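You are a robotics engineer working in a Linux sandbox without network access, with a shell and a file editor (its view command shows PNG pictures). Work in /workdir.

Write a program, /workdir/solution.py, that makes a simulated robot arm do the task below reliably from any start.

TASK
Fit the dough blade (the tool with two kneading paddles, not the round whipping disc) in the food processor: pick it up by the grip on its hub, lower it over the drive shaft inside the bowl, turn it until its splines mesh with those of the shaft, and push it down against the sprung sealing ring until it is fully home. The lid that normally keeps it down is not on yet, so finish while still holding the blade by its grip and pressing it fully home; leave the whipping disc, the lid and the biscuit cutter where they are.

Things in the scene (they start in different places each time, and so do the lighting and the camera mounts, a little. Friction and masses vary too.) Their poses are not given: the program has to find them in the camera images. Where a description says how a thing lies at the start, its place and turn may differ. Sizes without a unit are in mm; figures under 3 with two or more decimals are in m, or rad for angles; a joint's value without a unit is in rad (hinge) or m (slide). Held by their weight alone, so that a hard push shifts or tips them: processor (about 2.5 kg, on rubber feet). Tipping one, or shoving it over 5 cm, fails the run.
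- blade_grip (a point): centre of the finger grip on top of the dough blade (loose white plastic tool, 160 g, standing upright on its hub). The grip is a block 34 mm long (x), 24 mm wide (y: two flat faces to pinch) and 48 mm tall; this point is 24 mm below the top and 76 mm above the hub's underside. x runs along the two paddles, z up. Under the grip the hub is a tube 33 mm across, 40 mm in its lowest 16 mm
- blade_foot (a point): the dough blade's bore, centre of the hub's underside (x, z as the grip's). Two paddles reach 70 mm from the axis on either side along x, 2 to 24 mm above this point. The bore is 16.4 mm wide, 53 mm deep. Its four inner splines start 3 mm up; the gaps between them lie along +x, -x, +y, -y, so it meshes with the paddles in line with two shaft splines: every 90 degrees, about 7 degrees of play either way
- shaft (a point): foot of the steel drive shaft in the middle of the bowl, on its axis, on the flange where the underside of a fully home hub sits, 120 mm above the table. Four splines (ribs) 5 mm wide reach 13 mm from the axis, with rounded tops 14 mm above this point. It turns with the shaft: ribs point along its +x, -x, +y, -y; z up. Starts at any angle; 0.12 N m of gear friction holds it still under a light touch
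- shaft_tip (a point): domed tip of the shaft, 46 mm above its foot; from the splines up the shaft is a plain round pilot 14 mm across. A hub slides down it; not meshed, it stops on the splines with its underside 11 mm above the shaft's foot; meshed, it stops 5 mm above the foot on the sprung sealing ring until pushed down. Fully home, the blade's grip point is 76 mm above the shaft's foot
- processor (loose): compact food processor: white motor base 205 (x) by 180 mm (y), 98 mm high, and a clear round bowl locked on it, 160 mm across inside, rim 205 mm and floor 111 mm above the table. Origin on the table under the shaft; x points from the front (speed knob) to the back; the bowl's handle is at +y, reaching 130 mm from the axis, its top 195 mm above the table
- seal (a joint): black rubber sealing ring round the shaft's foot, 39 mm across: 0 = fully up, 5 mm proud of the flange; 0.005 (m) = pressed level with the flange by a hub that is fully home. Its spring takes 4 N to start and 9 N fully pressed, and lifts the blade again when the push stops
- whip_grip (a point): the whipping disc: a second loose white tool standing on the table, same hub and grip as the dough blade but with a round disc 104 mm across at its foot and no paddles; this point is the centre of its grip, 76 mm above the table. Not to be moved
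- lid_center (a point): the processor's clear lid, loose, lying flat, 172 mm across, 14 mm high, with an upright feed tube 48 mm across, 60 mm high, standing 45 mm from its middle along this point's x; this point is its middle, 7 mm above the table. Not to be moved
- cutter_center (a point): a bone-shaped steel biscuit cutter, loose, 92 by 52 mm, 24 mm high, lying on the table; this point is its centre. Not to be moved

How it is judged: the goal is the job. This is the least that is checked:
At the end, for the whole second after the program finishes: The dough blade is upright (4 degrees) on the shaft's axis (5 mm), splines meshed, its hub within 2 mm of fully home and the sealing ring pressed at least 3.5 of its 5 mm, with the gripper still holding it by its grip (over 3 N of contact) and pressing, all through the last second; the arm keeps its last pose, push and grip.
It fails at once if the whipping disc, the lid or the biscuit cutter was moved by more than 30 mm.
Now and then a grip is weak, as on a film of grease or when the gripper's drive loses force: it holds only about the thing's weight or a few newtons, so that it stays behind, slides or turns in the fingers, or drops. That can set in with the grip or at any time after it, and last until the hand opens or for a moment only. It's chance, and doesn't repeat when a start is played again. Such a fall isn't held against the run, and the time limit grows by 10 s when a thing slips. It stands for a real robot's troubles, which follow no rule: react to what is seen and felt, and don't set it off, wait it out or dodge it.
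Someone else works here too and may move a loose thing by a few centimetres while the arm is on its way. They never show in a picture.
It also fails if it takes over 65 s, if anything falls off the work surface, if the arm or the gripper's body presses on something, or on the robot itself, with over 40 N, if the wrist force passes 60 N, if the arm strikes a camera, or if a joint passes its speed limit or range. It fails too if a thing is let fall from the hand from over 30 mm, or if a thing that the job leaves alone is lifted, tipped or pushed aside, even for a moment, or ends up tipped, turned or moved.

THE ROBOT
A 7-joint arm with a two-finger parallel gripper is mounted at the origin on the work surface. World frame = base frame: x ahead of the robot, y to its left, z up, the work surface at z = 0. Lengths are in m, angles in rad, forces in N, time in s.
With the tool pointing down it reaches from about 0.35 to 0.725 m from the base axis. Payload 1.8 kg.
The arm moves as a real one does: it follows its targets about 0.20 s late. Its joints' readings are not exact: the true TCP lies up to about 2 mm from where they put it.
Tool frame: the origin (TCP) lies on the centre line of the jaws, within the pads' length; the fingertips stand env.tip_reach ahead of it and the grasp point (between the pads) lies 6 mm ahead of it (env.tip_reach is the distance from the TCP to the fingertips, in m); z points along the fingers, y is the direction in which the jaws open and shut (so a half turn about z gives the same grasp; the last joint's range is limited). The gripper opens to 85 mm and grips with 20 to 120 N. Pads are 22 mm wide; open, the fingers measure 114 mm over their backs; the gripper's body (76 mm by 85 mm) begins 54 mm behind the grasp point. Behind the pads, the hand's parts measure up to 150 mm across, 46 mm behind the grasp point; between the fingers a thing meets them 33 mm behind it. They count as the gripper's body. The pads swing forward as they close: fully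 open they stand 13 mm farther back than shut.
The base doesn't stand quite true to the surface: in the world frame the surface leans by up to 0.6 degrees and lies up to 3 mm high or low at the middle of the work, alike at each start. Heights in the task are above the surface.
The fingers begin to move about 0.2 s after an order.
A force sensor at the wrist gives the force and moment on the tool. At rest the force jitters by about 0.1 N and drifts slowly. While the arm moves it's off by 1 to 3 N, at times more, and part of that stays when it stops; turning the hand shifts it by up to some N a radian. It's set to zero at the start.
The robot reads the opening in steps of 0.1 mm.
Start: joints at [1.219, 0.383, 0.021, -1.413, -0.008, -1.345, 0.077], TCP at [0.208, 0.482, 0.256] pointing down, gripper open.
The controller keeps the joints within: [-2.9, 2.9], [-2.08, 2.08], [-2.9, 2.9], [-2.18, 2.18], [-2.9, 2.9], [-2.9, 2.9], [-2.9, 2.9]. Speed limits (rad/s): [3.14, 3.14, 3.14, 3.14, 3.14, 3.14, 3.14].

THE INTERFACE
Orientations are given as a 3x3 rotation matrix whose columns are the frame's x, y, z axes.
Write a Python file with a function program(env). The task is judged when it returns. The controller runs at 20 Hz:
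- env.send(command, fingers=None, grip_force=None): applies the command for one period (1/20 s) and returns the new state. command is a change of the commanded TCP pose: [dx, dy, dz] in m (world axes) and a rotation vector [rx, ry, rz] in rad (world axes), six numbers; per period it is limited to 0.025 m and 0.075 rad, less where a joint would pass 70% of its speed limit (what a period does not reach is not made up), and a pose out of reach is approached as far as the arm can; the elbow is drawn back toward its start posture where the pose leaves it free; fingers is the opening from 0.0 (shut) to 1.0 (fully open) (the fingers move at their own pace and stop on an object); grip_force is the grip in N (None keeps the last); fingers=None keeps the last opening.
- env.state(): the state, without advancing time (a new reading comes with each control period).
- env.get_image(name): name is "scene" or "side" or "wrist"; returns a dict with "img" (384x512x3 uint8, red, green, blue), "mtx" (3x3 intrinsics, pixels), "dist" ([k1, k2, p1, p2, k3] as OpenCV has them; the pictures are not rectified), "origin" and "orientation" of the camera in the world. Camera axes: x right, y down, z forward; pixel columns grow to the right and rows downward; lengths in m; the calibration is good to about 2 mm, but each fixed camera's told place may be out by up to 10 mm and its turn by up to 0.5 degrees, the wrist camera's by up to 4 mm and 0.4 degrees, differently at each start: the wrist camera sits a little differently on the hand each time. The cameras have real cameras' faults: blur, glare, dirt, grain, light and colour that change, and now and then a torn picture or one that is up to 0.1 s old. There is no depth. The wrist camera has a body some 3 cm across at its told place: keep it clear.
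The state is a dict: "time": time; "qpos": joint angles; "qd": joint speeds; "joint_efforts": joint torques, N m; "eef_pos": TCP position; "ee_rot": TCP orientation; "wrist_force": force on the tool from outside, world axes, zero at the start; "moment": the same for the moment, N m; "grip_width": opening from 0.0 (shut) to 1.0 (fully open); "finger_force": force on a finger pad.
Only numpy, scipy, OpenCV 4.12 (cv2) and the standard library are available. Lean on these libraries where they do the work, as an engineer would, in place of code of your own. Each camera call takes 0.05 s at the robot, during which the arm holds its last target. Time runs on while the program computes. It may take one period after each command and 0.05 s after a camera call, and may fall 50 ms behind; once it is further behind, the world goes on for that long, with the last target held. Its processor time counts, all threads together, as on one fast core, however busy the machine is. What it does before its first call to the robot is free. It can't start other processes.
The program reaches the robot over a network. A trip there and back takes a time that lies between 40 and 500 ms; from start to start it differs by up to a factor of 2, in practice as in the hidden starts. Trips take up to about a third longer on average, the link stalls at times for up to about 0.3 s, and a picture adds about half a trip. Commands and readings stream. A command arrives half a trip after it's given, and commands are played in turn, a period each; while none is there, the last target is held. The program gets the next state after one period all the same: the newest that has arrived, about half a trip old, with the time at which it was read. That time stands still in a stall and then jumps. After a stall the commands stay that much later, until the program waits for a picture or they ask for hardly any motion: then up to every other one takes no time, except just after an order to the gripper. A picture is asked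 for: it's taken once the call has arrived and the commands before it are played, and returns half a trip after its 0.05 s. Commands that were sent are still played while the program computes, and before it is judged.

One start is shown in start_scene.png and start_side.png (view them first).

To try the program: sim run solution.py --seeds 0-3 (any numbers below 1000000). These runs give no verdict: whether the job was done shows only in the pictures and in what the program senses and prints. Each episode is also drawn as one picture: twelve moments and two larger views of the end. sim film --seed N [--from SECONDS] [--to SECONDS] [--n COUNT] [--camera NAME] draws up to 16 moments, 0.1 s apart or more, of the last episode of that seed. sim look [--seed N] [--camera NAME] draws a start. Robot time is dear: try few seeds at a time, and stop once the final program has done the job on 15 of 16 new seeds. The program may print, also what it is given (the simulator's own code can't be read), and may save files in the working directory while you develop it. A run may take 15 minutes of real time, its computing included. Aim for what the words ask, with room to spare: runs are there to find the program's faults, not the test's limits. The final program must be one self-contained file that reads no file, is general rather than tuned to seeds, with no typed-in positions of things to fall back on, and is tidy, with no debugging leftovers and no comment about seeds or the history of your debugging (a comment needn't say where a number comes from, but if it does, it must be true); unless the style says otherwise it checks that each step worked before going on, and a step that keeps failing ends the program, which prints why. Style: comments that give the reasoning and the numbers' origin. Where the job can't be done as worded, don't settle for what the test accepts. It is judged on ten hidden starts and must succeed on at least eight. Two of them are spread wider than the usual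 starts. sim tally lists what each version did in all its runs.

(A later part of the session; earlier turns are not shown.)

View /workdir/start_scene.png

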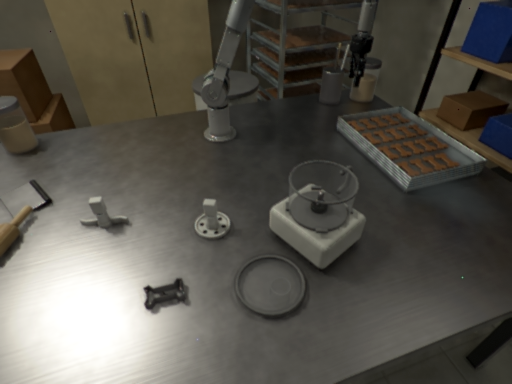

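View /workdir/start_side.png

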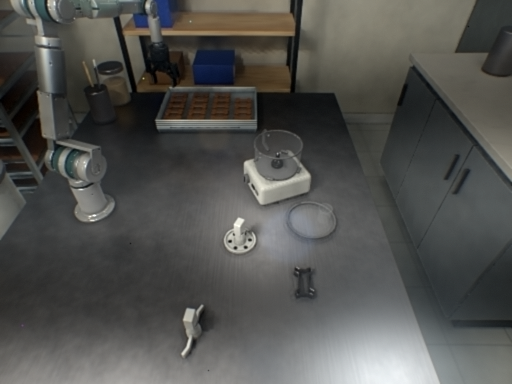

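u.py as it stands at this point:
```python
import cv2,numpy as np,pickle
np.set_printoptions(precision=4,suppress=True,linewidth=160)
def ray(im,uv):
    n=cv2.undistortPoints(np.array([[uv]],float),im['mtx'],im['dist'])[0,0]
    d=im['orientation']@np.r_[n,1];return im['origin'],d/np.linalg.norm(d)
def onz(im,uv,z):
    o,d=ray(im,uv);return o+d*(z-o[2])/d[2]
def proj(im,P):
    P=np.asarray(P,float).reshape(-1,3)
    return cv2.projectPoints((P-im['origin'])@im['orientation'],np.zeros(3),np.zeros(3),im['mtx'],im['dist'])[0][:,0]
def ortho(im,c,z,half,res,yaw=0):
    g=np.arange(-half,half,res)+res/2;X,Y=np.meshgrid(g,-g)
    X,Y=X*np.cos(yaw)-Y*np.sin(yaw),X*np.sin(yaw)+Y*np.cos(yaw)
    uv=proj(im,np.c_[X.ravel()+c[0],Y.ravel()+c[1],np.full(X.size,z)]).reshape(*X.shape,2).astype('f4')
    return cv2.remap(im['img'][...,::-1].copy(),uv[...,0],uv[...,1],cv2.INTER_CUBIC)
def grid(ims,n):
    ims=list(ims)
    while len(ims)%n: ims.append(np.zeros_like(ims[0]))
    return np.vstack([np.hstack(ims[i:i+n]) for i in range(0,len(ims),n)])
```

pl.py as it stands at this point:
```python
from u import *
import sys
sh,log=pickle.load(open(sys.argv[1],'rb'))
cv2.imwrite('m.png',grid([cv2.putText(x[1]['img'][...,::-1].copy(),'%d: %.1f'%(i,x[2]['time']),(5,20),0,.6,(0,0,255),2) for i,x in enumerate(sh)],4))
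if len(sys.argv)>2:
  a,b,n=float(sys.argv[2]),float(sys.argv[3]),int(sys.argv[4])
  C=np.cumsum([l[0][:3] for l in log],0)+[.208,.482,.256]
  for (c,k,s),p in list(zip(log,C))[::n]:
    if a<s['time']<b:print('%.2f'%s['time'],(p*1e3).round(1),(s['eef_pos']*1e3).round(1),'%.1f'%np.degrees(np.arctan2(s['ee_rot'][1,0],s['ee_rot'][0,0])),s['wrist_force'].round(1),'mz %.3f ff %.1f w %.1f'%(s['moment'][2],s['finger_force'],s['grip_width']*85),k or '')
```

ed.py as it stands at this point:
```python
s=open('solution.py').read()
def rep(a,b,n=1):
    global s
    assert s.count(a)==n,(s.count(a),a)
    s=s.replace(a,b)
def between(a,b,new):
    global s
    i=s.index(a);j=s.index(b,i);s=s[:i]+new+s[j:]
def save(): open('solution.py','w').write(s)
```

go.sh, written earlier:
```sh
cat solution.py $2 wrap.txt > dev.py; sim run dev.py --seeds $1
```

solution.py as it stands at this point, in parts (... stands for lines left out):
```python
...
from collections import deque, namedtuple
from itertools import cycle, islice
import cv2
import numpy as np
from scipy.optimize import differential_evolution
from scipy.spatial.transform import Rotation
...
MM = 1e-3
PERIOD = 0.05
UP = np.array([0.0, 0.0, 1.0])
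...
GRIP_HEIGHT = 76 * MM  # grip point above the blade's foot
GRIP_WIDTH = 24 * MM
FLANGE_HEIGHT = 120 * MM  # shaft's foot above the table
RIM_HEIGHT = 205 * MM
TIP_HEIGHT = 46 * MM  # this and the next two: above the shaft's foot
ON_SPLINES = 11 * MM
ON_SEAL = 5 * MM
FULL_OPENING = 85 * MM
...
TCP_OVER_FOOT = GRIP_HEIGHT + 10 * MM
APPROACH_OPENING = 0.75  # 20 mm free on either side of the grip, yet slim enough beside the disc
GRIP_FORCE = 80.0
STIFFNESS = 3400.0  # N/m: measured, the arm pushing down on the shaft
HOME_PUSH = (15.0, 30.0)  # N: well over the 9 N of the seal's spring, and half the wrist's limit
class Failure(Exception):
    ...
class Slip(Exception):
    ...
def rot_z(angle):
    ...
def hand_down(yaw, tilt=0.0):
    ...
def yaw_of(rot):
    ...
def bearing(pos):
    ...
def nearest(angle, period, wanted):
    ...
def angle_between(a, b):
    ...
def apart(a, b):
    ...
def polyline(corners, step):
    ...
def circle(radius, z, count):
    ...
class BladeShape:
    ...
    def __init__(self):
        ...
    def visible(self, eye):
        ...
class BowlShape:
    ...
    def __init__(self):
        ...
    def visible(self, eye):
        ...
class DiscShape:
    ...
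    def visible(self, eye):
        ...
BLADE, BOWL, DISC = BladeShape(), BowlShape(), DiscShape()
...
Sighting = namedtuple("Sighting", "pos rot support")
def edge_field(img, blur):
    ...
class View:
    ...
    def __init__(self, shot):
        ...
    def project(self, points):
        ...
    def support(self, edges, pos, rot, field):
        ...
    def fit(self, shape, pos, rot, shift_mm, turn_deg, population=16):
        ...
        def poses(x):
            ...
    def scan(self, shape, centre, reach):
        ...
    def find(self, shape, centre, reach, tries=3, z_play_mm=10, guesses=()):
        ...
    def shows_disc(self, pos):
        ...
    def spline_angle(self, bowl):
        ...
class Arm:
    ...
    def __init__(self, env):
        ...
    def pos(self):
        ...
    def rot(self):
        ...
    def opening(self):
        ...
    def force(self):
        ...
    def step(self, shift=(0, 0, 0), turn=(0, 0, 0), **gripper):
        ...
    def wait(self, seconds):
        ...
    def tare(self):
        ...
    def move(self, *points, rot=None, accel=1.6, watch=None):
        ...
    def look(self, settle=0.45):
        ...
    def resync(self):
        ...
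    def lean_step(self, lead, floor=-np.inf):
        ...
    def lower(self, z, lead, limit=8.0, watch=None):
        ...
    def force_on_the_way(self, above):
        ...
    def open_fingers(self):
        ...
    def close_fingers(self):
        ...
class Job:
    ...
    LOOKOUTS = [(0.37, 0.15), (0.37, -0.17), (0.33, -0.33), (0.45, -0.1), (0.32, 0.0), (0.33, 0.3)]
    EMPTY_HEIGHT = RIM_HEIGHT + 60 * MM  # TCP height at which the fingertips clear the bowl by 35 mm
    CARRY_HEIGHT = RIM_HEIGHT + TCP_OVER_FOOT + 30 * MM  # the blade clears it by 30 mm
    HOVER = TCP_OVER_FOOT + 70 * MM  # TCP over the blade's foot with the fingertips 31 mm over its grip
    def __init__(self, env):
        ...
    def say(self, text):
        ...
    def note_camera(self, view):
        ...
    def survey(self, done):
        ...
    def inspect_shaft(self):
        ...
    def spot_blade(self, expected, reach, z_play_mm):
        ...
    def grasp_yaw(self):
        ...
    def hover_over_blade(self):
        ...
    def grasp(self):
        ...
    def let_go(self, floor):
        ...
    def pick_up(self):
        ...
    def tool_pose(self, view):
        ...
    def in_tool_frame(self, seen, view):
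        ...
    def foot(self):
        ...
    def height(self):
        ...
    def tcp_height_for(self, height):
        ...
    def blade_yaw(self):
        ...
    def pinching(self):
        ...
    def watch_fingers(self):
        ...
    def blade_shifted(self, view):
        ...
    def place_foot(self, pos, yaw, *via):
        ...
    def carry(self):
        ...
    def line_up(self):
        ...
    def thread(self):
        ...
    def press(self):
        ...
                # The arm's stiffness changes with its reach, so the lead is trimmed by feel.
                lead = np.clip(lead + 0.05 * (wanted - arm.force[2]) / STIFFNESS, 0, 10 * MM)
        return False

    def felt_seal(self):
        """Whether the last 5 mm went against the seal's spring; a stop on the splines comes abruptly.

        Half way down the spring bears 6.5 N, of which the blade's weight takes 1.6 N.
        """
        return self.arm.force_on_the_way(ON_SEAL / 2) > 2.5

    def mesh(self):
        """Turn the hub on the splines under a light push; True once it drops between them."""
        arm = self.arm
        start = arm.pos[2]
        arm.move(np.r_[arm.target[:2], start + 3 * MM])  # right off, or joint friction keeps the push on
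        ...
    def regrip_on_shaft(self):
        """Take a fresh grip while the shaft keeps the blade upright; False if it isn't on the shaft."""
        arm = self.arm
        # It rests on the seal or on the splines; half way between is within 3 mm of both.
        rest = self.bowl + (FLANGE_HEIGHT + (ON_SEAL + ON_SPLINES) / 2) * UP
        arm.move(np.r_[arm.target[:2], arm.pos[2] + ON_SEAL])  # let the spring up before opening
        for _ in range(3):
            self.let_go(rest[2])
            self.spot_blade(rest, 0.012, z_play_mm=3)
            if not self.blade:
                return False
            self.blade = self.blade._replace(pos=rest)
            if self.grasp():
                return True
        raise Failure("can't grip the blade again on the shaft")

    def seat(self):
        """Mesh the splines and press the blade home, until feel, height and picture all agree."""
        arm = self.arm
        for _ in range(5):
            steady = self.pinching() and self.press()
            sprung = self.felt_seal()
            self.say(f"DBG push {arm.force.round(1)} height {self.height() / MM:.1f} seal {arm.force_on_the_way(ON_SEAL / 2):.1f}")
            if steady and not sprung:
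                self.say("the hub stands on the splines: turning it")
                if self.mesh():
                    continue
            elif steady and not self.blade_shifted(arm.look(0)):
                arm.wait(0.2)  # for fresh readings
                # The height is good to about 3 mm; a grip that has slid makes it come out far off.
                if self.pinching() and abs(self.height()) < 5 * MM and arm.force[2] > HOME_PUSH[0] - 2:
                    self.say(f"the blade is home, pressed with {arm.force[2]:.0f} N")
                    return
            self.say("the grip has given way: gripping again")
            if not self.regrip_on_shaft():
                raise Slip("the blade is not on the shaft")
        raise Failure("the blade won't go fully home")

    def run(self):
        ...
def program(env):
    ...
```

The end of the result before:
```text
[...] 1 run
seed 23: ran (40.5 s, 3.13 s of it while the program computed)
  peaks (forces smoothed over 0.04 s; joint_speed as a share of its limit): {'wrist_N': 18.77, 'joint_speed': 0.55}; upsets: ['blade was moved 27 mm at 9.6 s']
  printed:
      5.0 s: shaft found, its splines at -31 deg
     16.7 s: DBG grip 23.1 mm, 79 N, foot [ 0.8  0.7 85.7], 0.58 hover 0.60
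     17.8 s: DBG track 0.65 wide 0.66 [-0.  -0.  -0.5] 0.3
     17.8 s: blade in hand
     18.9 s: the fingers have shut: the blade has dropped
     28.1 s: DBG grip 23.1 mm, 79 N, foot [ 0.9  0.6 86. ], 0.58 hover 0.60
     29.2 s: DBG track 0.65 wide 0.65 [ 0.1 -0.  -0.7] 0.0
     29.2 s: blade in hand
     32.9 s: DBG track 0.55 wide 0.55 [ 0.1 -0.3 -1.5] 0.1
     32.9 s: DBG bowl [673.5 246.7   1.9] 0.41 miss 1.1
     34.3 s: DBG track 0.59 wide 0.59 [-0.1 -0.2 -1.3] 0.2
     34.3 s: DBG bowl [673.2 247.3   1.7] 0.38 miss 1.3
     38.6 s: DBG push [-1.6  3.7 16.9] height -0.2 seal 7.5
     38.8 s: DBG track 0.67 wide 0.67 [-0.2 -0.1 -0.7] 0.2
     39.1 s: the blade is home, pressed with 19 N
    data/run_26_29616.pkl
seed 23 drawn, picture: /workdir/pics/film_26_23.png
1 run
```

```bash
cd /workdir; python3 -c "
from u import *
import glob
for f in sorted(glob.glob('data/run_*')):
    sh,log=pickle.load(open(f,'rb'));z=np.array([l[2]['eef_pos'][2] for l in log]);F=np.array([l[2]['wrist_force'][2] for l in log])
    def at(a):
        i=np.flatnonzero(z>z[-1]+a*1e-3)[-1];return np.interp(z[-1]+a*1e-3,z[[i+1,i]],F[[i+1,i]])
    if z[-1]<.22 and z[-1]>.19:print(f,np.round([at(a) for a in (1,2.5,4,5,6.5,8,10,20)],1),'diff %.1f'%(at(2.5)-at(6.5)))
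"; python3 pl.py data/run_24_27543.pkl 20 26 4
```

View /workdir/pics/film_23_15.png

```text
data/run_10_18772.pkl [ 6.8  5.3  3.9  3.1 -1.4 -1.  -0.9 -1. ] diff 6.7
data/run_10_9191.pkl [ 6.8  5.2  3.9  2.5 -1.1 -1.4 -1.3 -1.2] diff 6.4
data/run_11_18938.pkl [ 6.6  5.   3.7  2.8 -1.4 -1.3 -1.3 -1.6] diff 6.4
data/run_11_9190.pkl [6.8 5.2 4.  2.9 0.2 0.3 0.1 0.3] diff 5.1
data/run_12_11521.pkl [ 6.8  5.2  3.6  3.  -1.8 -1.2 -1.6 -1. ] diff 6.9
data/run_13_11405.pkl [ 6.7  5.5  4.2  3.1 -1.1 -0.8 -1.2 -1.1] diff 6.6
data/run_13_21055.pkl [ 7.6  6.1  4.4  3.6 -0.9 -0.9 -0.9 -0.6] diff 6.9
data/run_23_26596.pkl [10.1  8.1  6.1  4.2  1.3  4.6  6.8 -1.3] diff 6.8
data/run_24_27543.pkl [9.8 8.1 6.5 3.2 5.  6.3 1.  0.1] diff 3.2
data/run_25_28526.pkl [7.  5.5 4.3 3.5 0.4 0.1 0.1 0.5] diff 5.1
data/run_26_29616.pkl [8.  6.2 5.2 4.4 0.6 0.3 0.4 0.1] diff 5.6
data/run_6_16450.pkl [ 7.8  6.3  4.9  4.3 -0.3 -0.1 -0.   0. ] diff 6.6
data/run_6_7001.pkl [ 7.   5.4  4.1  3.5 -1.  -0.9 -0.9 -1.2] diff 6.5
data/run_7_16452.pkl [ 6.7  5.3  3.8  2.8 -1.3 -1.3 -1.1 -1.1] diff 6.6
data/run_7_7000.pkl [ 6.4  4.8  3.4  2.8 -1.4 -1.5 -1.6 -1.3] diff 6.3
data/run_8_16448.pkl [ 6.5  5.   3.5  2.6 -1.5 -1.7 -1.5 -1.4] diff 6.5
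data/run_8_9193.pkl [ 6.4  5.   3.3  2.3 -1.4 -1.9 -2.  -1.7] diff 6.4
data/run_9_18935.pkl [ 6.2  5.   3.5  2.9 -1.6 -1.5 -1.4 -1.4] diff 6.6
data/run_9_9189.pkl [ 6.5  5.2  3.9  3.3 -1.2 -1.1 -1.5 -1.2] diff 6.3
20.16 [646.4 136.6 264.9] [646.  136.8 265.3] 21.9 [-0.  -0.4 -1.1] mz 0.018 ff 79.3 w 23.0 
20.37 [648.9 139.6 264.8] [645.9 136.7 265.3] 21.9 [-0.2 -0.2 -1.1] mz 0.008 ff 79.3 w 23.0 
20.57 [651.4 142.6 264.8] [645.6 136.7 265.3] 22.0 [-0.1 -0.3 -1.4] mz 0.010 ff 79.3 w 23.0 
20.76 [651.4 142.6 260.8] [648.3 141.  266.5] 22.0 [-0.1 -0.  -1.4] mz 0.029 ff 79.3 w 23.0 
20.96 [651.4 142.6 259.7] [650.7 143.3 265.3] 22.0 [-0.   0.2 -1.2] mz 0.017 ff 79.3 w 23.0 
21.17 [651.4 142.6 257.6] [652.3 142.2 263.4] 21.8 [-0.3 -0.2 -1.3] mz 0.007 ff 79.3 w 23.0 
21.37 [651.4 142.6 255.3] [651.7 142.9 260.5] 21.9 [-0.6 -0.  -1.1] mz 0.010 ff 79.3 w 23.0 
21.57 [651.4 142.6 252.7] [651.4 142.7 258. ] 21.9 [-0.3 -0.4 -1. ] mz 0.011 ff 79.3 w 23.0 
21.77 [651.4 142.6 249.9] [651.3 142.8 255.1] 21.9 [-0.4  0.1 -1.2] mz 0.013 ff 79.3 w 23.0 
21.97 [651.4 142.6 247.2] [651.2 142.8 252.6] 21.9 [-0.1 -0.1 -1.2] mz 0.012 ff 79.3 w 23.0 
22.17 [651.4 142.6 244.4] [651.2 142.7 249.9] 21.9 [-0.5 -0.1 -0.1] mz 0.010 ff 79.3 w 23.0 
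22.36 [651.4 142.6 242.7] [651.9 140.4 248.1] 21.9 [ 0.1 -0.7  0.9] mz 0.021 ff 79.6 w 23.1 
22.57 [651.4 142.6 240.9] [651.1 139.9 246.5] 21.9 [-0.5 -1.   5. ] mz 0.014 ff 80.0 w 23.1 
22.77 [651.4 142.6 237.9] [648.8 138.2 241.9] 21.5 [-4.5 -1.9 -0.3] mz 0.008 ff 79.4 w 23.0 
22.97 [651.2 142.6 236.8] [648.8 138.5 239.5] 21.7 [-5.4 -2.8  0.6] mz 0.011 ff 79.4 w 23.0 
23.16 [651.  142.5 230.8] [648.8 138.4 236.7] 21.7 [-5.2 -2.8  0.5] mz 0.012 ff 79.4 w 23.0 
23.36 [650.8 142.5 225.6] [648.7 138.4 234.8] 21.7 [-5.4 -2.8  0.5] mz 0.015 ff 79.4 w 23.0 
23.57 [650.6 142.4 220.3] [648.2 138.4 228.8] 21.7 [-6.3 -2.8  0.7] mz 0.006 ff 79.6 w 23.0 
23.77 [650.3 142.4 217.8] [648.  138.4 223.3] 21.7 [-5.6 -2.8  0.1] mz 0.019 ff 79.6 w 23.0 
23.98 [650.1 142.3 215.8] [647.8 138.4 218.3] 21.7 [-5.5 -2.9  0.1] mz 0.002 ff 79.6 w 23.0 
24.16 [649.8 142.2 211.3] [647.8 138.3 217. ] 21.7 [-5.7 -2.7  1.6] mz 0.021 ff 79.6 w 23.1 
24.38 [649.6 142.2 209.5] [647.7 137.9 214.9] 21.8 [-6.6 -2.4  7.7] mz 0.115 ff 80.3 w 23.1 
24.57 [649.3 142.2 206.2] [647.4 137.8 211.6] 21.8 [-6.4 -2.6  3.9] mz 0.139 ff 79.9 w 23.1 
24.77 [649.  142.1 204.9] [647.3 137.8 210.4] 21.8 [-7.1 -2.7  7.5] mz 0.144 ff 80.0 w 23.1 
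24.98 [648.7 142.1 203. ] [647.2 137.8 208.3] 21.8 [-7.2 -2.7  9.8] mz 0.138 ff 80.2 w 23.1 
25.18 [648.3 142.  201.6] [647.1 137.8 207.5] 21.8 [-8.5 -2.6 14.2] mz 0.133 ff 80.8 w 23.1 
25.37 [647.9 142.  201.5] [647.1 137.8 207.3] 21.8 [-10.3  -2.5  21.2] mz 0.128 ff 81.9 w 23.1 
25.98 [647.6 141.9 201.4] [646.8 137.8 207.3] 21.8 [-9.8 -2.2 22.4] mz 0.111 ff 82.2 w 23.1
```

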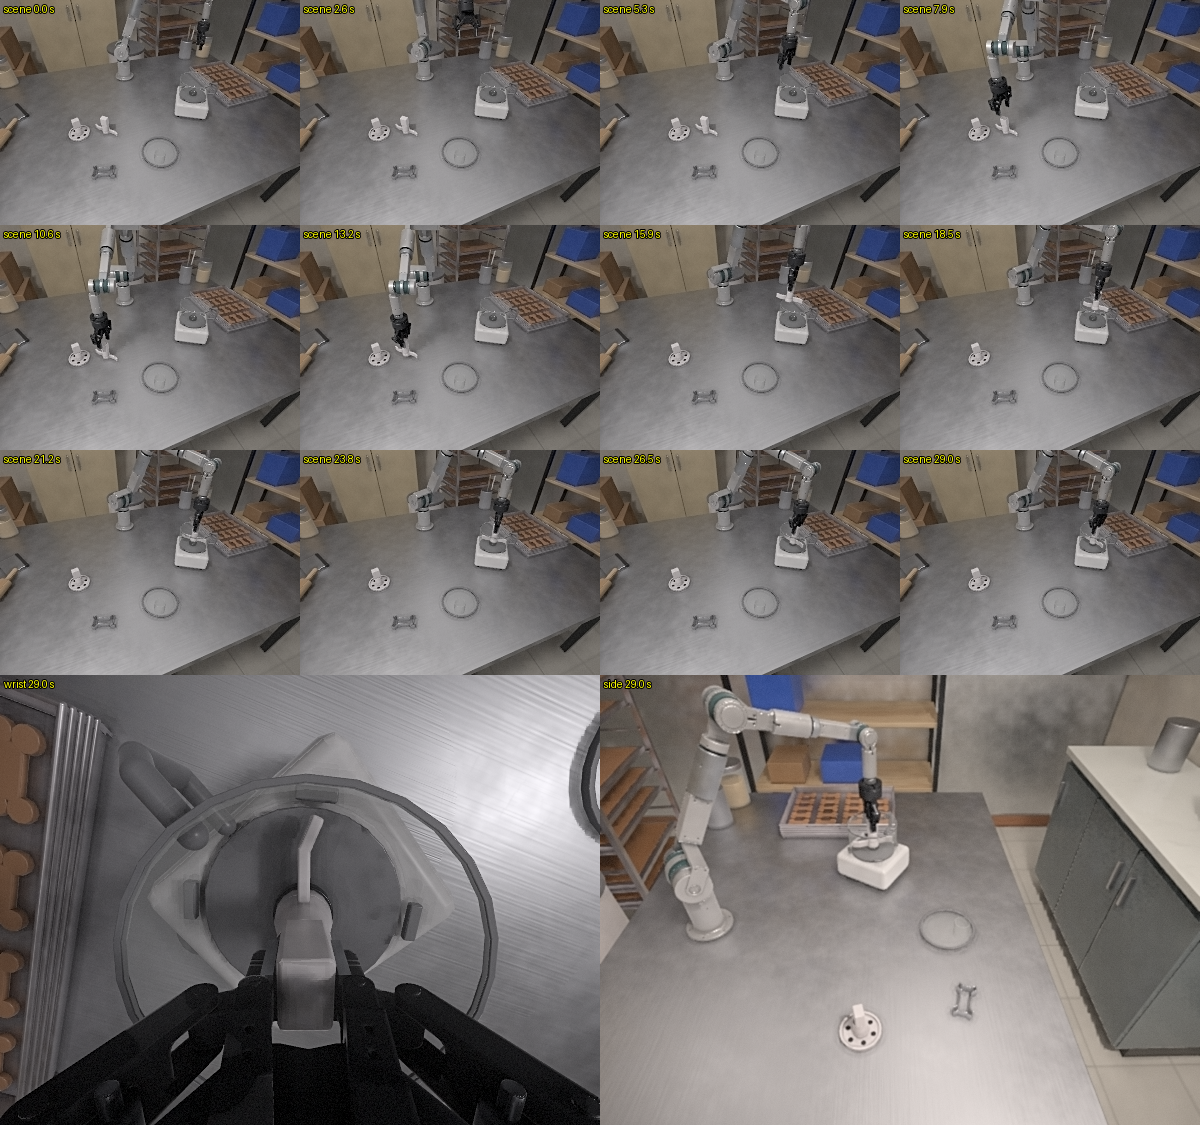

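```bash
cd /workdir; cat > e7.py <<'E'
from ed import *
import ed,re
rep('''        Half way down the spring bears 6.5 N, of which the blade's weight takes 1.6 N.
        """
        return self.arm.force_on_the_way(ON_SEAL / 2) > 2.5
''','''        Half way down the spring bears 6.5 N and just above the seal nothing. Taking the difference
        leaves out rubbing, on the shaft or in sliding fingers.
        """
        return self.arm.force_on_the_way(ON_SEAL / 2) - self.arm.force_on_the_way(ON_SEAL + 1 * MM) > 2.5
''')
rep("""        arm.move(np.r_[arm.target[:2], arm.pos[2] + ON_SEAL])  # let the spring up before opening
""","""        if arm.force[2] > 3:  # take the push off first, so that neither the seal nor the arm springs
            arm.move(np.r_[arm.target[:2], arm.pos[2] + ON_SEAL])
            arm.wait(0.2)
""")
rep("abs(self.height()) < 5 * MM","abs(self.height()) < 5.5 * MM")
ed.s=re.sub(r'\n *self\.say\(f"DBG.*','',ed.s)
save()
E
python3 e7.py; cat solution.py; awk 'length>120' solution.py
cat > inj_e.txt <<'E'

_ca=Job.carry
def ca(s):
    s.bowl=s.bowl+[-.03,.03,0];_ca(s)
Job.carry=ca
_lu=Job.line_up
_n=[0]
def lu(s):
    _lu(s);_n[0]+=1
    if _n[0]==1: s.arm.move(s.arm.target+[-0.0085,0.002,0])
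Job.line_up=lu
E
sh go.sh 24 inj_e.txt
```

```text
"""Fit the dough blade on the food processor's drive shaft and hold it pressed home.

1. Survey the table with the wrist camera; look straight down the shaft to read its splines.
2. Pick the blade up by its grip and check that it came along.
3. Carry it over the bowl, turned to match the splines, and line hub and shaft up in one picture:
   the camera's mounting error shifts both alike, so it drops out.
4. Lower it by feel, turn it if it stands on the splines, press it home, and check the result.
"""
from collections import deque, namedtuple
from itertools import cycle, islice

import cv2
import numpy as np
from scipy.optimize import differential_evolution
from scipy.spatial.transform import Rotation

cv2.setNumThreads(1)  # the time of all threads is charged, so more of them gain nothing

MM = 1e-3
PERIOD = 0.05
UP = np.array([0.0, 0.0, 1.0])

# Sizes from the task's description.
GRIP_HEIGHT = 76 * MM  # grip point above the blade's foot
GRIP_WIDTH = 24 * MM
FLANGE_HEIGHT = 120 * MM  # shaft's foot above the table
RIM_HEIGHT = 205 * MM
TIP_HEIGHT = 46 * MM  # this and the next two: above the shaft's foot
ON_SPLINES = 11 * MM
ON_SEAL = 5 * MM
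FULL_OPENING = 85 * MM

# The grasp point lies 6 mm ahead of the TCP. Holding 4 mm high keeps the pads wholly on the grip
# and the fingertips 9 mm clear of the wider hub below it.
TCP_OVER_FOOT = GRIP_HEIGHT + 10 * MM
APPROACH_OPENING = 0.75  # 20 mm free on either side of the grip, yet slim enough beside the disc
GRIP_FORCE = 80.0
STIFFNESS = 3400.0  # N/m: measured, the arm pushing down on the shaft
HOME_PUSH = (15.0, 30.0)  # N: well over the 9 N of the seal's spring, and half the wrist's limit


class Failure(Exception):
    """A step can't be done; the message says why."""


class Slip(Exception):
    """The blade is no longer firmly in the fingers."""


def rot_z(angle):
    return Rotation.from_rotvec([0, 0, angle]).as_matrix()


def hand_down(yaw, tilt=0.0):
    """Tool pointing down with its x axis along yaw, then tipped toward that side by tilt."""
    return rot_z(yaw) @ np.diag([1.0, -1.0, -1.0]) @ Rotation.from_rotvec([0, tilt, 0]).as_matrix()


def yaw_of(rot):
    return np.arctan2(rot[1, 0], rot[0, 0])


def bearing(pos):
    return np.arctan2(pos[1], pos[0])


def nearest(angle, period, wanted):
    """The angle + n * period that is closest to the one wanted."""
    return angle + period * np.round((wanted - angle) / period)


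def angle_between(a, b):
    return Rotation.from_matrix(a @ b.T).magnitude()


def apart(a, b):
    """Distance as seen from above."""
    return np.hypot(a[0] - b[0], a[1] - b[1])


# ------------------------------------------------------------------------------------- shapes
# White plastic on shiny steel is now brighter, now darker than its background, so things are
# found by their edges alone. Edges are rows of (point, unit tangent) in the thing's own frame.

def polyline(corners, step):
    """Edges along corners given in mm, one every step mm."""
    corners = np.asarray(corners, float)
    rows = []
    for a, b in zip(corners, corners[1:]):
        length = np.linalg.norm(b - a)
        count = max(2, round(length / step))
        share = (np.arange(count)[:, None] + 0.5) / count
        rows.append(np.hstack([(a + share * (b - a)) * MM, np.tile((b - a) / length, (count, 1))]))
    return np.vstack(rows)


def circle(radius, z, count):
    """Edges round a level circle given in mm."""
    a = np.arange(count) * 2 * np.pi / count
    points = np.c_[radius * np.cos(a), radius * np.sin(a), np.full(count, z)] * MM
    return np.c_[points, -np.sin(a), np.cos(a), np.zeros(count)]


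class BladeShape:
    """The dough blade, origin at its foot. It looks the same after a half turn."""
    pivot = GRIP_HEIGHT * UP
    yaws = np.radians(np.arange(0, 180, 5))
    min_support = 0.35  # in trial pictures the blade got 0.38 or more, clutter up to 0.34

    def __init__(self):
        # Measured in close-up pictures: the grip's rounded top shows a little shorter than its
        # 34 mm, and each paddle is 7 mm thick, with a bend 49 mm from the axis.
        top = polyline([(16, 12, 99.3), (-16, 12, 99.3), (-16, -12, 99.3), (16, -12, 99.3), (16, 12, 99.3)], 2)
        tip = [(71.3, -5.2, 22), (68.7, -11.8, 22)]
        paddle = polyline([(20, 3.6, 18), (49.7, 3.6, 21), *tip, (48.3, -3.6, 21), (20, -3.6, 18)], 3)
        half_turn = [-1, -1, 1, -1, -1, 1]
        self.levels = [top, np.vstack([paddle, paddle * half_turn]), circle(20.1, 2, 40)]
        # The paddles' tips and the hub's rim are the sharp edges that fix the blade lengthwise, so
        # they are sampled once more to have a say against the many long edges.
        ends = polyline(tip, 0.6)
        self.edges = np.vstack([*self.levels, ends, ends * half_turn, circle(20.1, 2, 56)])

    def visible(self, eye):
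        """The edges that grip and hub don't hide from an eye given in the blade's frame."""
        sight = eye - self.edges[:, :3]
        sight /= np.linalg.norm(sight, axis=1, keepdims=True)
        x, y, z = (self.edges[:, None, :3] / MM + sight[:, None] * np.arange(2, 130, 2)[:, None]).T
        in_grip = (abs(x) < 15.8) & (abs(y) < 11.8) & (z > 52) & (z < 99)
        in_hub = (z > 0) & (np.hypot(x, y) < np.select([z < 16, z < 52], [19.7, 16.5], 0))
        return self.edges[~(in_grip | in_hub).any(axis=0)]


class BowlShape:
    """The circles round the shaft, origin on the table; radii and heights measured in pictures."""
    pivot = np.zeros(3)
    yaws = [0.0]
    min_support = 0.25  # in trial pictures the bowl got 0.3 to 0.6, clutter up to 0.21

    def __init__(self):
        rim = np.vstack([circle(82, 203, 48), circle(85.5, 207.3, 48)])
        dark_plate = circle(76.2, 108, 96)
        boss = circle(22.5, 120, 48)
        self.levels = [rim, dark_plate, boss]
        self.edges = np.vstack(self.levels)

    def visible(self, eye):
        return self.edges


class DiscShape:
    """The whipping disc's rim, which tells it from the blade: their grips and hubs are alike."""
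    pivot = np.zeros(3)
    edges = circle(52, 6, 96)
    min_support = 0.22  # in trial pictures a disc in view got 0.3 or more, the blade up to 0.1

    def visible(self, eye):
        return self.edges


BLADE, BOWL, DISC = BladeShape(), BowlShape(), DiscShape()

# ------------------------------------------------------------------------------------- vision

Sighting = namedtuple("Sighting", "pos rot support")


def edge_field(img, blur):
    """Per pixel (cos 2a, sin 2a) of the gradient's direction a, times a strength from 0 to 1.

    The doubled angle ignores which side is the brighter. Strength is relative to the neighbouring
    pixels, so faint edges count like strong ones as long as they stand out from the grain.
    """
    smooth = cv2.GaussianBlur(img, (0, 0), blur)
    gx, gy = cv2.Sobel(smooth, -1, 1, 0, scale=1 / 8), cv2.Sobel(smooth, -1, 0, 1, scale=1 / 8)
    xx, yy, xy = (cv2.transform(p, np.full((1, 3), 1 / 3)) for p in (gx * gx, gy * gy, gx * gy))
    power = xx + yy
    grain = 0.3 + 2.5 * np.median(power[::4, ::4])
    scale = cv2.dilate(power, np.ones((3, 3), np.uint8)) + grain
    return cv2.merge([(xx - yy) / scale, 2 * xy / scale])


class View:
    """One rectified picture with its camera's pose."""

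    def __init__(self, shot):
        self.origin, self.rot = np.asarray(shot["origin"]), np.asarray(shot["orientation"])
        self.to_pixels = shot["mtx"] @ self.rot.T
        img = cv2.undistort(shot["img"], shot["mtx"], shot["dist"]).astype(np.float32)
        self.grey = cv2.transform(img, np.full((1, 3), 1 / 3))
        # Where plastic and steel are equally bright they still differ in tint, so tint is boosted.
        self.img = self.grey[..., None] + 6 * cv2.GaussianBlur(img - self.grey[..., None], (0, 0), 1)
        self.field = edge_field(self.img, 0.9)
        # A blurred copy is mixed in so that a fit feels an edge from a few pixels off.
        self.soft_field = self.field + cv2.GaussianBlur(self.field, (0, 0), 1.5)

    def project(self, points):
        p = (points - self.origin) @ self.to_pixels.T
        return (p[..., :2] / p[..., 2:]).astype(np.float32)

    def support(self, edges, pos, rot, field):
        """For each of several poses, how well the picture bears the edges out (1 at best)."""
        turn = rot.transpose(0, 2, 1)
        points = pos[:, None] + edges[:, :3] @ turn
        uv = self.project(points)
        du, dv = (self.project(points + edges[:, 3:] @ turn * MM) - uv).transpose(2, 0, 1)
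        cos2, sin2 = cv2.remap(field, uv, None, cv2.INTER_LINEAR).transpose(2, 0, 1)
        return ((cos2 * (dv * dv - du * du) - sin2 * 2 * du * dv) / (du * du + dv * dv + 1e-9)).mean(axis=1)

    def fit(self, shape, pos, rot, shift_mm, turn_deg, population=16):
        """The best pose within +-shift and +-turn of the one given, both along the thing's axes."""
        span = np.r_[np.multiply(shift_mm, MM), np.radians(turn_deg)]
        free = span > 0
        edges = shape.visible((self.origin - pos) @ rot)

        def poses(x):
            step = np.zeros((x.shape[1], 6))
            step[:, free] = x.T * span[free]
            turned = rot @ Rotation.from_rotvec(step[:, 3:]).as_matrix()
            return pos + step[:, :3] @ rot.T + (rot - turned) @ shape.pivot, turned

        result = differential_evolution(
            lambda x: -self.support(edges, *poses(x), self.soft_field), [(-1, 1)] * free.sum(),
            x0=np.zeros(free.sum()), popsize=population, maxiter=40, tol=0.003, polish=False,
            vectorized=True, updating="deferred", rng=0)
        best_pos, best_rot = poses(result.x[:, None])
        return Sighting(best_pos[0], best_rot[0], self.support(edges, best_pos, best_rot, self.field)[0])

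    def scan(self, shape, centre, reach):
        """Likely upright poses within +-reach of centre, best first.

        The picture is laid onto each of the shape's level planes, where a level's outline has the
        same size everywhere and can be slid over it.
        """
        pitch, margin = 2 * MM, 45  # the margin, in cells, holds the widest outline
        cols, rows = np.broadcast_to(np.multiply(reach, 2 / pitch), 2).astype(int)
        corner = centre - np.array([cols / 2 + margin, rows / 2 + margin, 0]) * pitch
        scores = np.zeros((len(shape.yaws), rows, cols), np.float32)
        for level in shape.levels:
            # Sampled at twice the resolution and then halved, so the table's brushing doesn't alias.
            plane = np.c_[[pitch / 2, 0, 0], [0, pitch / 2, 0], corner + level[:, 2].mean() * UP - self.origin]
            plan = cv2.pyrDown(cv2.warpPerspective(
                self.img, self.to_pixels @ plane, (2 * (cols + 2 * margin), 2 * (rows + 2 * margin)),
                flags=cv2.INTER_LINEAR | cv2.WARP_INVERSE_MAP, borderMode=cv2.BORDER_REPLICATE))
            cos2, sin2 = cv2.split(cv2.GaussianBlur(edge_field(plan, 0.5), (0, 0), 0.8))
            for score, yaw in zip(scores, shape.yaws):
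                turn = rot_z(yaw).T
                cells = np.rint(level[:, :3] @ turn / pitch).astype(int) + margin
                total = np.zeros_like(score)
                for (i, j, _), (tx, ty, _) in zip(cells, level[:, 3:] @ turn):
                    window = np.s_[j:j + rows, i:i + cols]
                    cv2.scaleAdd(cos2[window], ty * ty - tx * tx, total, total)
                    cv2.scaleAdd(sin2[window], -2 * tx * ty, total, total)
                score += np.sqrt(np.maximum(total / len(level), 0))  # the root rewards all levels matching
        best = scores.max(axis=0)
        peaks = np.argwhere(best == cv2.dilate(best, np.ones((7, 7), np.uint8)))
        for j, i in peaks[np.argsort(-best[tuple(peaks.T)])]:
            yield corner + np.array([i + margin, j + margin, 0]) * pitch, rot_z(shape.yaws[scores[:, j, i].argmax()])

    def find(self, shape, centre, reach, tries=3, z_play_mm=10, guesses=()):
        """The upright thing standing near centre's height, or None if nothing is convincing."""
        turn = [0, 0, 10 if len(shape.yaws) > 1 else 0]
        starts = [*guesses, *islice(self.scan(shape, centre, reach), tries)]
        fits = [self.fit(shape, pos, rot, [9, 9, z_play_mm], turn, population=24) for pos, rot in starts]
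        for seen in sorted(fits, key=lambda fit: -fit.support):
            if seen.support > shape.min_support and not (shape is BLADE and self.shows_disc(seen.pos)):
                return seen
        return None

    def shows_disc(self, pos):
        return self.fit(DISC, pos, np.eye(3), [12, 12, 8], [0, 0, 0]).support > DISC.min_support

    def spline_angle(self, bowl):
        """Direction of the shaft's ribs, which show as four light spokes on the black seal."""
        angle, radius = np.meshgrid(np.arange(72) * 2 * np.pi / 72, np.linspace(9, 12.5, 6) * MM)
        height = np.full_like(angle, FLANGE_HEIGHT + 13 * MM)
        uv = self.project(bowl + np.dstack([radius * np.cos(angle), radius * np.sin(angle), height]))
        # The logarithm keeps a single glint from outweighing the other ribs.
        light = np.log(cv2.remap(self.grey, uv, None, cv2.INTER_LINEAR) + 5)
        return np.angle((light * np.exp(4j * angle)).sum()) / 4


# ------------------------------------------------------------------------------------- the arm

class Arm:
    """Keeps track of the commanded pose, as the interface only takes changes of it."""

    def __init__(self, env):
        self.env = env
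        self.state = env.state()
        self.target, self.target_rot = self.pos.copy(), self.rot.copy()
        self.forces = deque([self.state["wrist_force"]], maxlen=4)
        self.zero = np.zeros(3)
        self.rests = 0
        self.felt = []  # (TCP height, upward force) since the last tare

    @property
    def pos(self):
        return np.asarray(self.state["eef_pos"])

    @property
    def rot(self):
        return np.asarray(self.state["ee_rot"])

    @property
    def opening(self):
        return self.state["grip_width"] * FULL_OPENING

    @property
    def force(self):
        return np.mean(self.forces, axis=0) - self.zero

    def step(self, shift=(0, 0, 0), turn=(0, 0, 0), **gripper):
        self.target = self.target + shift
        self.target_rot = Rotation.from_rotvec(turn).as_matrix() @ self.target_rot
        self.state = self.env.send(np.r_[shift, turn].astype(float), **gripper)
        self.forces.append(self.state["wrist_force"])
        self.felt.append((self.pos[2], self.forces[-1][2] - self.zero[2]))

    def wait(self, seconds):
        for _ in range(round(seconds / PERIOD)):
            self.step()

    def tare(self):
        """Zero the force sensor, which shifts with every move. The arm must be at rest and free."""
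        self.wait(self.forces.maxlen * PERIOD)
        self.zero = np.mean(self.forces, axis=0)
        self.felt = []

    def move(self, *points, rot=None, accel=1.6, watch=None):
        """Go smoothly through the points, rounding the corners, and turn to rot on the longest leg."""
< truncated lines 331-485 >
...e(self.bowl)
                self.say(f"shaft found, its splines at {np.degrees(self.splines):.0f} deg")
                return
        raise Failure("can't get a clear look at the shaft")

    def spot_blade(self, expected, reach, z_play_mm):
        """Look for the blade under the open hand, twice if need be, as a picture can be spoilt."""
        arm = self.arm
        guesses = [(expected, rot_z(yaw_of(arm.target_rot)))]
        for settle in (0.45, 0):
            self.blade = arm.look(settle).find(BLADE, expected, reach, 4, z_play_mm, guesses)
            if self.blade:
                break
        arm.resync()

    # --- picking up

    def grasp_yaw(self):
        """Of the two ways to pinch the grip, the one that keeps wrist and camera out of trouble."""
        ahead = bearing(self.blade.pos)  # the last joint is mid-range with the tool's x this way
        yaw = nearest(yaw_of(self.blade.rot), np.pi, ahead)
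        other = yaw - np.copysign(np.pi, yaw - ahead)
        # The bowl's handle reaches 0.13 m from the shaft; the camera is 0.03 m across.
        crowded = apart(self.blade.pos + hand_down(yaw) @ self.camera_pos, self.bowl) < 0.16
        return other if crowded and abs(other - ahead) < 2.5 else yaw

    def hover_over_blade(self):
        """Hold the open hand just over the blade, looking again until it is where expected."""
        arm = self.arm
        for _ in range(6):
            self.survey(lambda: self.blade is not None)
            # The bowl's wide circles tell the table's height better than the small blade does.
            expected = np.r_[self.blade.pos[:2], self.bowl[2]]
            via = [np.r_[expected[:2], self.EMPTY_HEIGHT]] if apart(expected, arm.target) > 0.08 else []
            arm.step(fingers=APPROACH_OPENING)
            arm.move(*via, expected + self.HOVER * UP, rot=hand_down(self.grasp_yaw()))
            self.spot_blade(expected, 0.08, z_play_mm=0)
            if self.blade and apart(self.blade.pos, expected) < 15 * MM:
                return
        raise Failure("can't get a steady look at the blade")

    def grasp(self):
        """Go down over the blade's grip and close; True if the fingers hold it as they should."""
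        arm = self.arm
        arm.tare()
        yaw = nearest(yaw_of(self.blade.rot), np.pi, yaw_of(arm.rot))
        goal = self.blade.pos + TCP_OVER_FOOT * UP
        # The fingertips pass the top of the grip 39 mm before the goal: that stretch goes by feel.
        arm.move(goal + 50 * MM * UP, rot=hand_down(yaw))
        if not arm.lower(goal[2] + 26 * MM, lead=10 * MM):
            self.say("the fingers met something on the way down")
            return False
        arm.move(goal, accel=0.8)
        arm.wait(0.2)
        arm.tare()
        arm.close_fingers()
        if abs(arm.opening - GRIP_WIDTH) < 4 * MM and not self.pinching():
            self.say("the grip is weak: closing again")
            arm.open_fingers()
            arm.close_fingers()
        view = arm.look(0)
        self.note_camera(view)
        # The jaws have centred the blade, so it now seems off by the camera's mounting error.
        seen = view.fit(BLADE, self.blade.pos, rot_z(yaw), [5, 7, 0], [0, 0, 3])
        self.held = self.in_tool_frame(seen, view)
        return self.pinching() and seen.support > 0.25

    def let_go(self, floor):
        """Open the fingers and rise to hover over a blade whose foot is at the height floor."""
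        arm = self.arm
        arm.open_fingers()
        arm.move(np.r_[arm.target[:2], max(floor + self.HOVER, arm.target[2])], rot=hand_down(yaw_of(arm.target_rot)))
        self.held = None

    def pick_up(self):
        arm = self.arm
        for _ in range(4):
            self.hover_over_blade()
            if self.grasp():
                # A short trial lift: from this height a blade that slips simply stands again.
                down = arm.target
                arm.move(down + 20 * MM * UP, accel=0.5)
                if not self.blade_shifted(arm.look(0.35)) and self.pinching():
                    self.say("blade in hand")
                    return
                self.say("the blade did not come along properly")
                arm.tare()
                arm.lower(down[2], lead=5 * MM, limit=5)
            self.let_go(self.bowl[2])
        raise Failure("can't get a firm grip on the blade")

    # --- the blade in the hand

    def tool_pose(self, view):
        """The tool's pose when a picture was taken; the joint readings are from a little later."""
        rot = view.rot @ self.camera_rot.T
        return view.origin - rot @ self.camera_pos, rot

    def in_tool_frame(self, seen, view):
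        pos, rot = self.tool_pose(view)
        return Sighting((seen.pos - pos) @ rot, rot.T @ seen.rot, seen.support)

    def foot(self):
        return self.arm.pos + self.arm.rot @ self.held.pos

    def height(self):
        """Height of the hub's underside above the shaft's foot."""
        return self.foot()[2] - self.bowl[2] - FLANGE_HEIGHT

    def tcp_height_for(self, height):
        return self.arm.pos[2] - self.height() + height

    def blade_yaw(self):
        return yaw_of(self.arm.target_rot @ self.held.rot)

    def pinching(self):
        return abs(self.arm.opening - GRIP_WIDTH) < 4 * MM and self.arm.state["finger_force"] > 0.6 * GRIP_FORCE

    def watch_fingers(self):
        if self.arm.opening < GRIP_WIDTH - 6 * MM:
            raise Slip("the fingers have shut: the blade has dropped")

    def blade_shifted(self, view):
        """Whether the blade has clearly slid or turned between the fingers; if so, note its new pose."""
        tool_pos, tool_rot = self.tool_pose(view)
        pos, rot = tool_pos + tool_rot @ self.held.pos, tool_rot @ self.held.rot
        still = view.fit(BLADE, pos, rot, [1.5, 1.5, 1.5], [0, 0, 0])
        # Between flat pads it can only slide in their plane and turn about their normal.
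        moved = view.fit(BLADE, pos - 14 * MM * rot[:, 2], rot, [10, 1.5, 28], [0, 15, 0], population=30)
        # In trial pictures changing light alone favoured the wider fit by up to 0.09, and an 18 mm
        # slide by at least 0.16. Small slides can pass unseen; the check at the end allows for them.
        if moved.support < max(still.support + 0.13, 0.3):
            return False
        turned = angle_between(moved.rot, rot) > np.radians(5)  # less than that is the fit's own scatter
        self.held = self.in_tool_frame(moved if turned else moved._replace(rot=rot), view)
        self.say("the blade has shifted in the fingers")
        return True

    def place_foot(self, pos, yaw, *via):
        """Bring the blade's foot to pos, the blade upright and turned to yaw."""
        rot = rot_z(yaw) @ self.held.rot.T
        self.arm.move(*via, pos - rot @ self.held.pos, rot=rot, accel=0.9, watch=self.watch_fingers)

    # --- onto the shaft

    def carry(self):
        """Lift the blade and take it over the bowl, turning its paddles in line with two splines."""
        arm = self.arm
        via = [np.r_[arm.target[:2], self.CARRY_HEIGHT]]
        if apart(arm.target, self.bowl) < 0.26:  # too near the bowl to round the corner
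            arm.move(via.pop(), accel=0.9, watch=self.watch_fingers)
        yaw = nearest(self.splines, np.pi / 2, bearing(self.bowl))
        self.place_foot(np.r_[self.bowl[:2], self.CARRY_HEIGHT - TCP_OVER_FOOT], yaw, *via)

    def line_up(self):
        """Bring the hub to just over the shaft's tip, on its axis."""
        arm = self.arm
        for _ in range(7):
            view = arm.look()
            arm.resync()
            self.watch_fingers()
            self.blade_shifted(view)
            seen = view.find(BOWL, self.bowl, 0.08, tries=2, z_play_mm=4)
            if not seen:
                continue
            self.bowl = np.r_[seen.pos[:2], self.bowl[2]]  # the empty hand's look gave the better height
            miss = apart(arm.target + arm.target_rot @ self.held.pos, self.bowl)
            low = self.height() < TIP_HEIGHT + 20 * MM
            # The paddles have 9 mm to spare in the bowl: go down into it only when nearly centred.
            z = self.bowl[2] + FLANGE_HEIGHT + TIP_HEIGHT + 12 * MM if low or miss < 6 * MM else self.foot()[2]
            self.place_foot(np.r_[self.bowl[:2], z], self.blade_yaw())
            if low and miss < 5 * MM:
                return
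        raise Failure("can't line the hub up with the shaft")

    def thread(self):
        """Get the hub onto the pilot, starting over whenever it lands on the tip."""
        arm = self.arm
        for _ in range(4):
            self.line_up()
            arm.tare()
            # 16 mm below the tip the bore is well past the dome and nothing more can catch.
            if arm.lower(self.tcp_height_for(TIP_HEIGHT - 16 * MM), lead=6 * MM, limit=10, watch=self.watch_fingers):
                arm.lower(self.tcp_height_for(ON_SPLINES), lead=10 * MM, watch=self.watch_fingers)
                return
            self.blade_shifted(arm.look(0.1))
            if self.height() < TIP_HEIGHT - 14 * MM:  # it has slid down the pilot ahead of the hand
                return
            self.say("the hub landed on the shaft's tip")
            arm.move(np.r_[arm.target[:2], self.tcp_height_for(TIP_HEIGHT + 12 * MM)])
        raise Failure("the hub won't go onto the shaft")

    def press(self):
        """Lean on the blade until it stands still under the full push; False if it never does."""
        arm = self.arm
        least, most = HOME_PUSH
        wanted = least + 5
        lead = wanted / STIFFNESS
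        heights = deque(maxlen=round(0.5 / PERIOD))
        for _ in range(round(7 / PERIOD)):
            arm.lean_step(lead)
            self.watch_fingers()
            heights.append(arm.pos[2])
            if len(heights) == heights.maxlen and np.ptp(heights) < 0.4 * MM:
                if least < arm.force[2] < most:
                    return True
                # The arm's stiffness changes with its reach, so the lead is trimmed by feel.
                lead = np.clip(lead + 0.05 * (wanted - arm.force[2]) / STIFFNESS, 0, 10 * MM)
        return False

    def felt_seal(self):
        """Whether the last 5 mm went against the seal's spring; a stop on the splines comes abruptly.

        Half way down the spring bears 6.5 N and just above the seal nothing. Taking the difference
        leaves out rubbing, on the shaft or in sliding fingers.
        """
        return self.arm.force_on_the_way(ON_SEAL / 2) - self.arm.force_on_the_way(ON_SEAL + 1 * MM) > 2.5

    def mesh(self):
        """Turn the hub on the splines under a light push; True once it drops between them."""
        arm = self.arm
        start = arm.pos[2]
        arm.move(np.r_[arm.target[:2], start + 3 * MM])  # right off, or joint friction keeps the push on
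        arm.wait(0.2)
        # 2 mm give 7 N: even with a friction of 1, at a radius of 11 mm that is less than the
        # 0.12 N m that hold the shaft.
        arm.move(np.r_[arm.target[:2], start - 2 * MM], accel=0.1)
        # A small misjudgement of the ribs is likeliest, so try one side before the full quarter turn.
        # At 25 deg/s the 14 deg gap takes 0.5 s to pass. Turning on when meshed only turns the shaft.
        rate = np.copysign(np.radians(25) * PERIOD, bearing(self.bowl) - self.blade_yaw())
        for turn in [-rate] * 14 + [rate] * 90 + [0] * 12:
            arm.step(turn=turn * UP)
            self.watch_fingers()
            if arm.pos[2] < start - 1 * MM:
                return True
        return False

    def regrip_on_shaft(self):
        """Take a fresh grip while the shaft keeps the blade upright; False if it isn't on the shaft."""
        arm = self.arm
        # It rests on the seal or on the splines; half way between is within 3 mm of both.
        rest = self.bowl + (FLANGE_HEIGHT + (ON_SEAL + ON_SPLINES) / 2) * UP
        if arm.force[2] > 3:  # take the push off first, so that neither the seal nor the arm springs
            arm.move(np.r_[arm.target[:2], arm.pos[2] + ON_SEAL])
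            arm.wait(0.2)
        for _ in range(3):
            self.let_go(rest[2])
            self.spot_blade(rest, 0.012, z_play_mm=3)
            if not self.blade:
                return False
            self.blade = self.blade._replace(pos=rest)
            if self.grasp():
                return True
        raise Failure("can't grip the blade again on the shaft")

    def seat(self):
        """Mesh the splines and press the blade home, until feel, height and picture all agree."""
        arm = self.arm
        for _ in range(5):
            steady = self.pinching() and self.press()
            sprung = self.felt_seal()
            if steady and not sprung:
                self.say("the hub stands on the splines: turning it")
                if self.mesh():
                    continue
            elif steady and not self.blade_shifted(arm.look(0)):
                arm.wait(0.2)  # for fresh readings
                # The height is good to about 3 mm; a grip that has slid makes it come out far off.
                if self.pinching() and abs(self.height()) < 5.5 * MM and arm.force[2] > HOME_PUSH[0] - 2:
                    self.say(f"the blade is home, pressed with {arm.force[2]:.0f} N")
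                    return
            self.say("the grip has given way: gripping again")
            if not self.regrip_on_shaft():
                raise Slip("the blade is not on the shaft")
        raise Failure("the blade won't go fully home")

    def run(self):
        self.inspect_shaft()
        on_shaft = False
        for _ in range(3):
            try:
                if not on_shaft:
                    self.pick_up()
                    self.carry()
                    self.thread()
                self.seat()
                return
            except Slip as slip:
                self.say(slip)
                on_shaft = apart(self.arm.target, self.bowl) < 15 * MM and self.regrip_on_shaft()
                if not on_shaft:
                    self.arm.open_fingers()
                    self.blade = None
                    self.lookouts = cycle(sorted(self.LOOKOUTS, key=lambda spot: apart(spot, self.arm.target)))
        raise Failure("the blade keeps slipping out of the fingers")


def program(env):
    job = Job(env)
    try:
        job.run()
    except Failure as failure:
        job.say(f"giving up: {failure}")
seed 24: ran (38.24 s, 2.16 s of it while the program computed)
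  peaks (forces smoothed over 0.04 s; joint_speed as a share of its limit): {'wrist_N': 22.18, 'joint_speed': 0.37}; upsets: ['blade was moved 35 mm at 8.0 s']
  printed:
      5.0 s: shaft found, its splines at -42 deg
     16.6 s: blade in hand
     28.6 s: the hub landed on the shaft's tip
     36.8 s: the blade is home, pressed with 23 N
    data/run_27_31030.pkl
seed 24 drawn, picture: /workdir/pics/film_27_24.png
1 run
```

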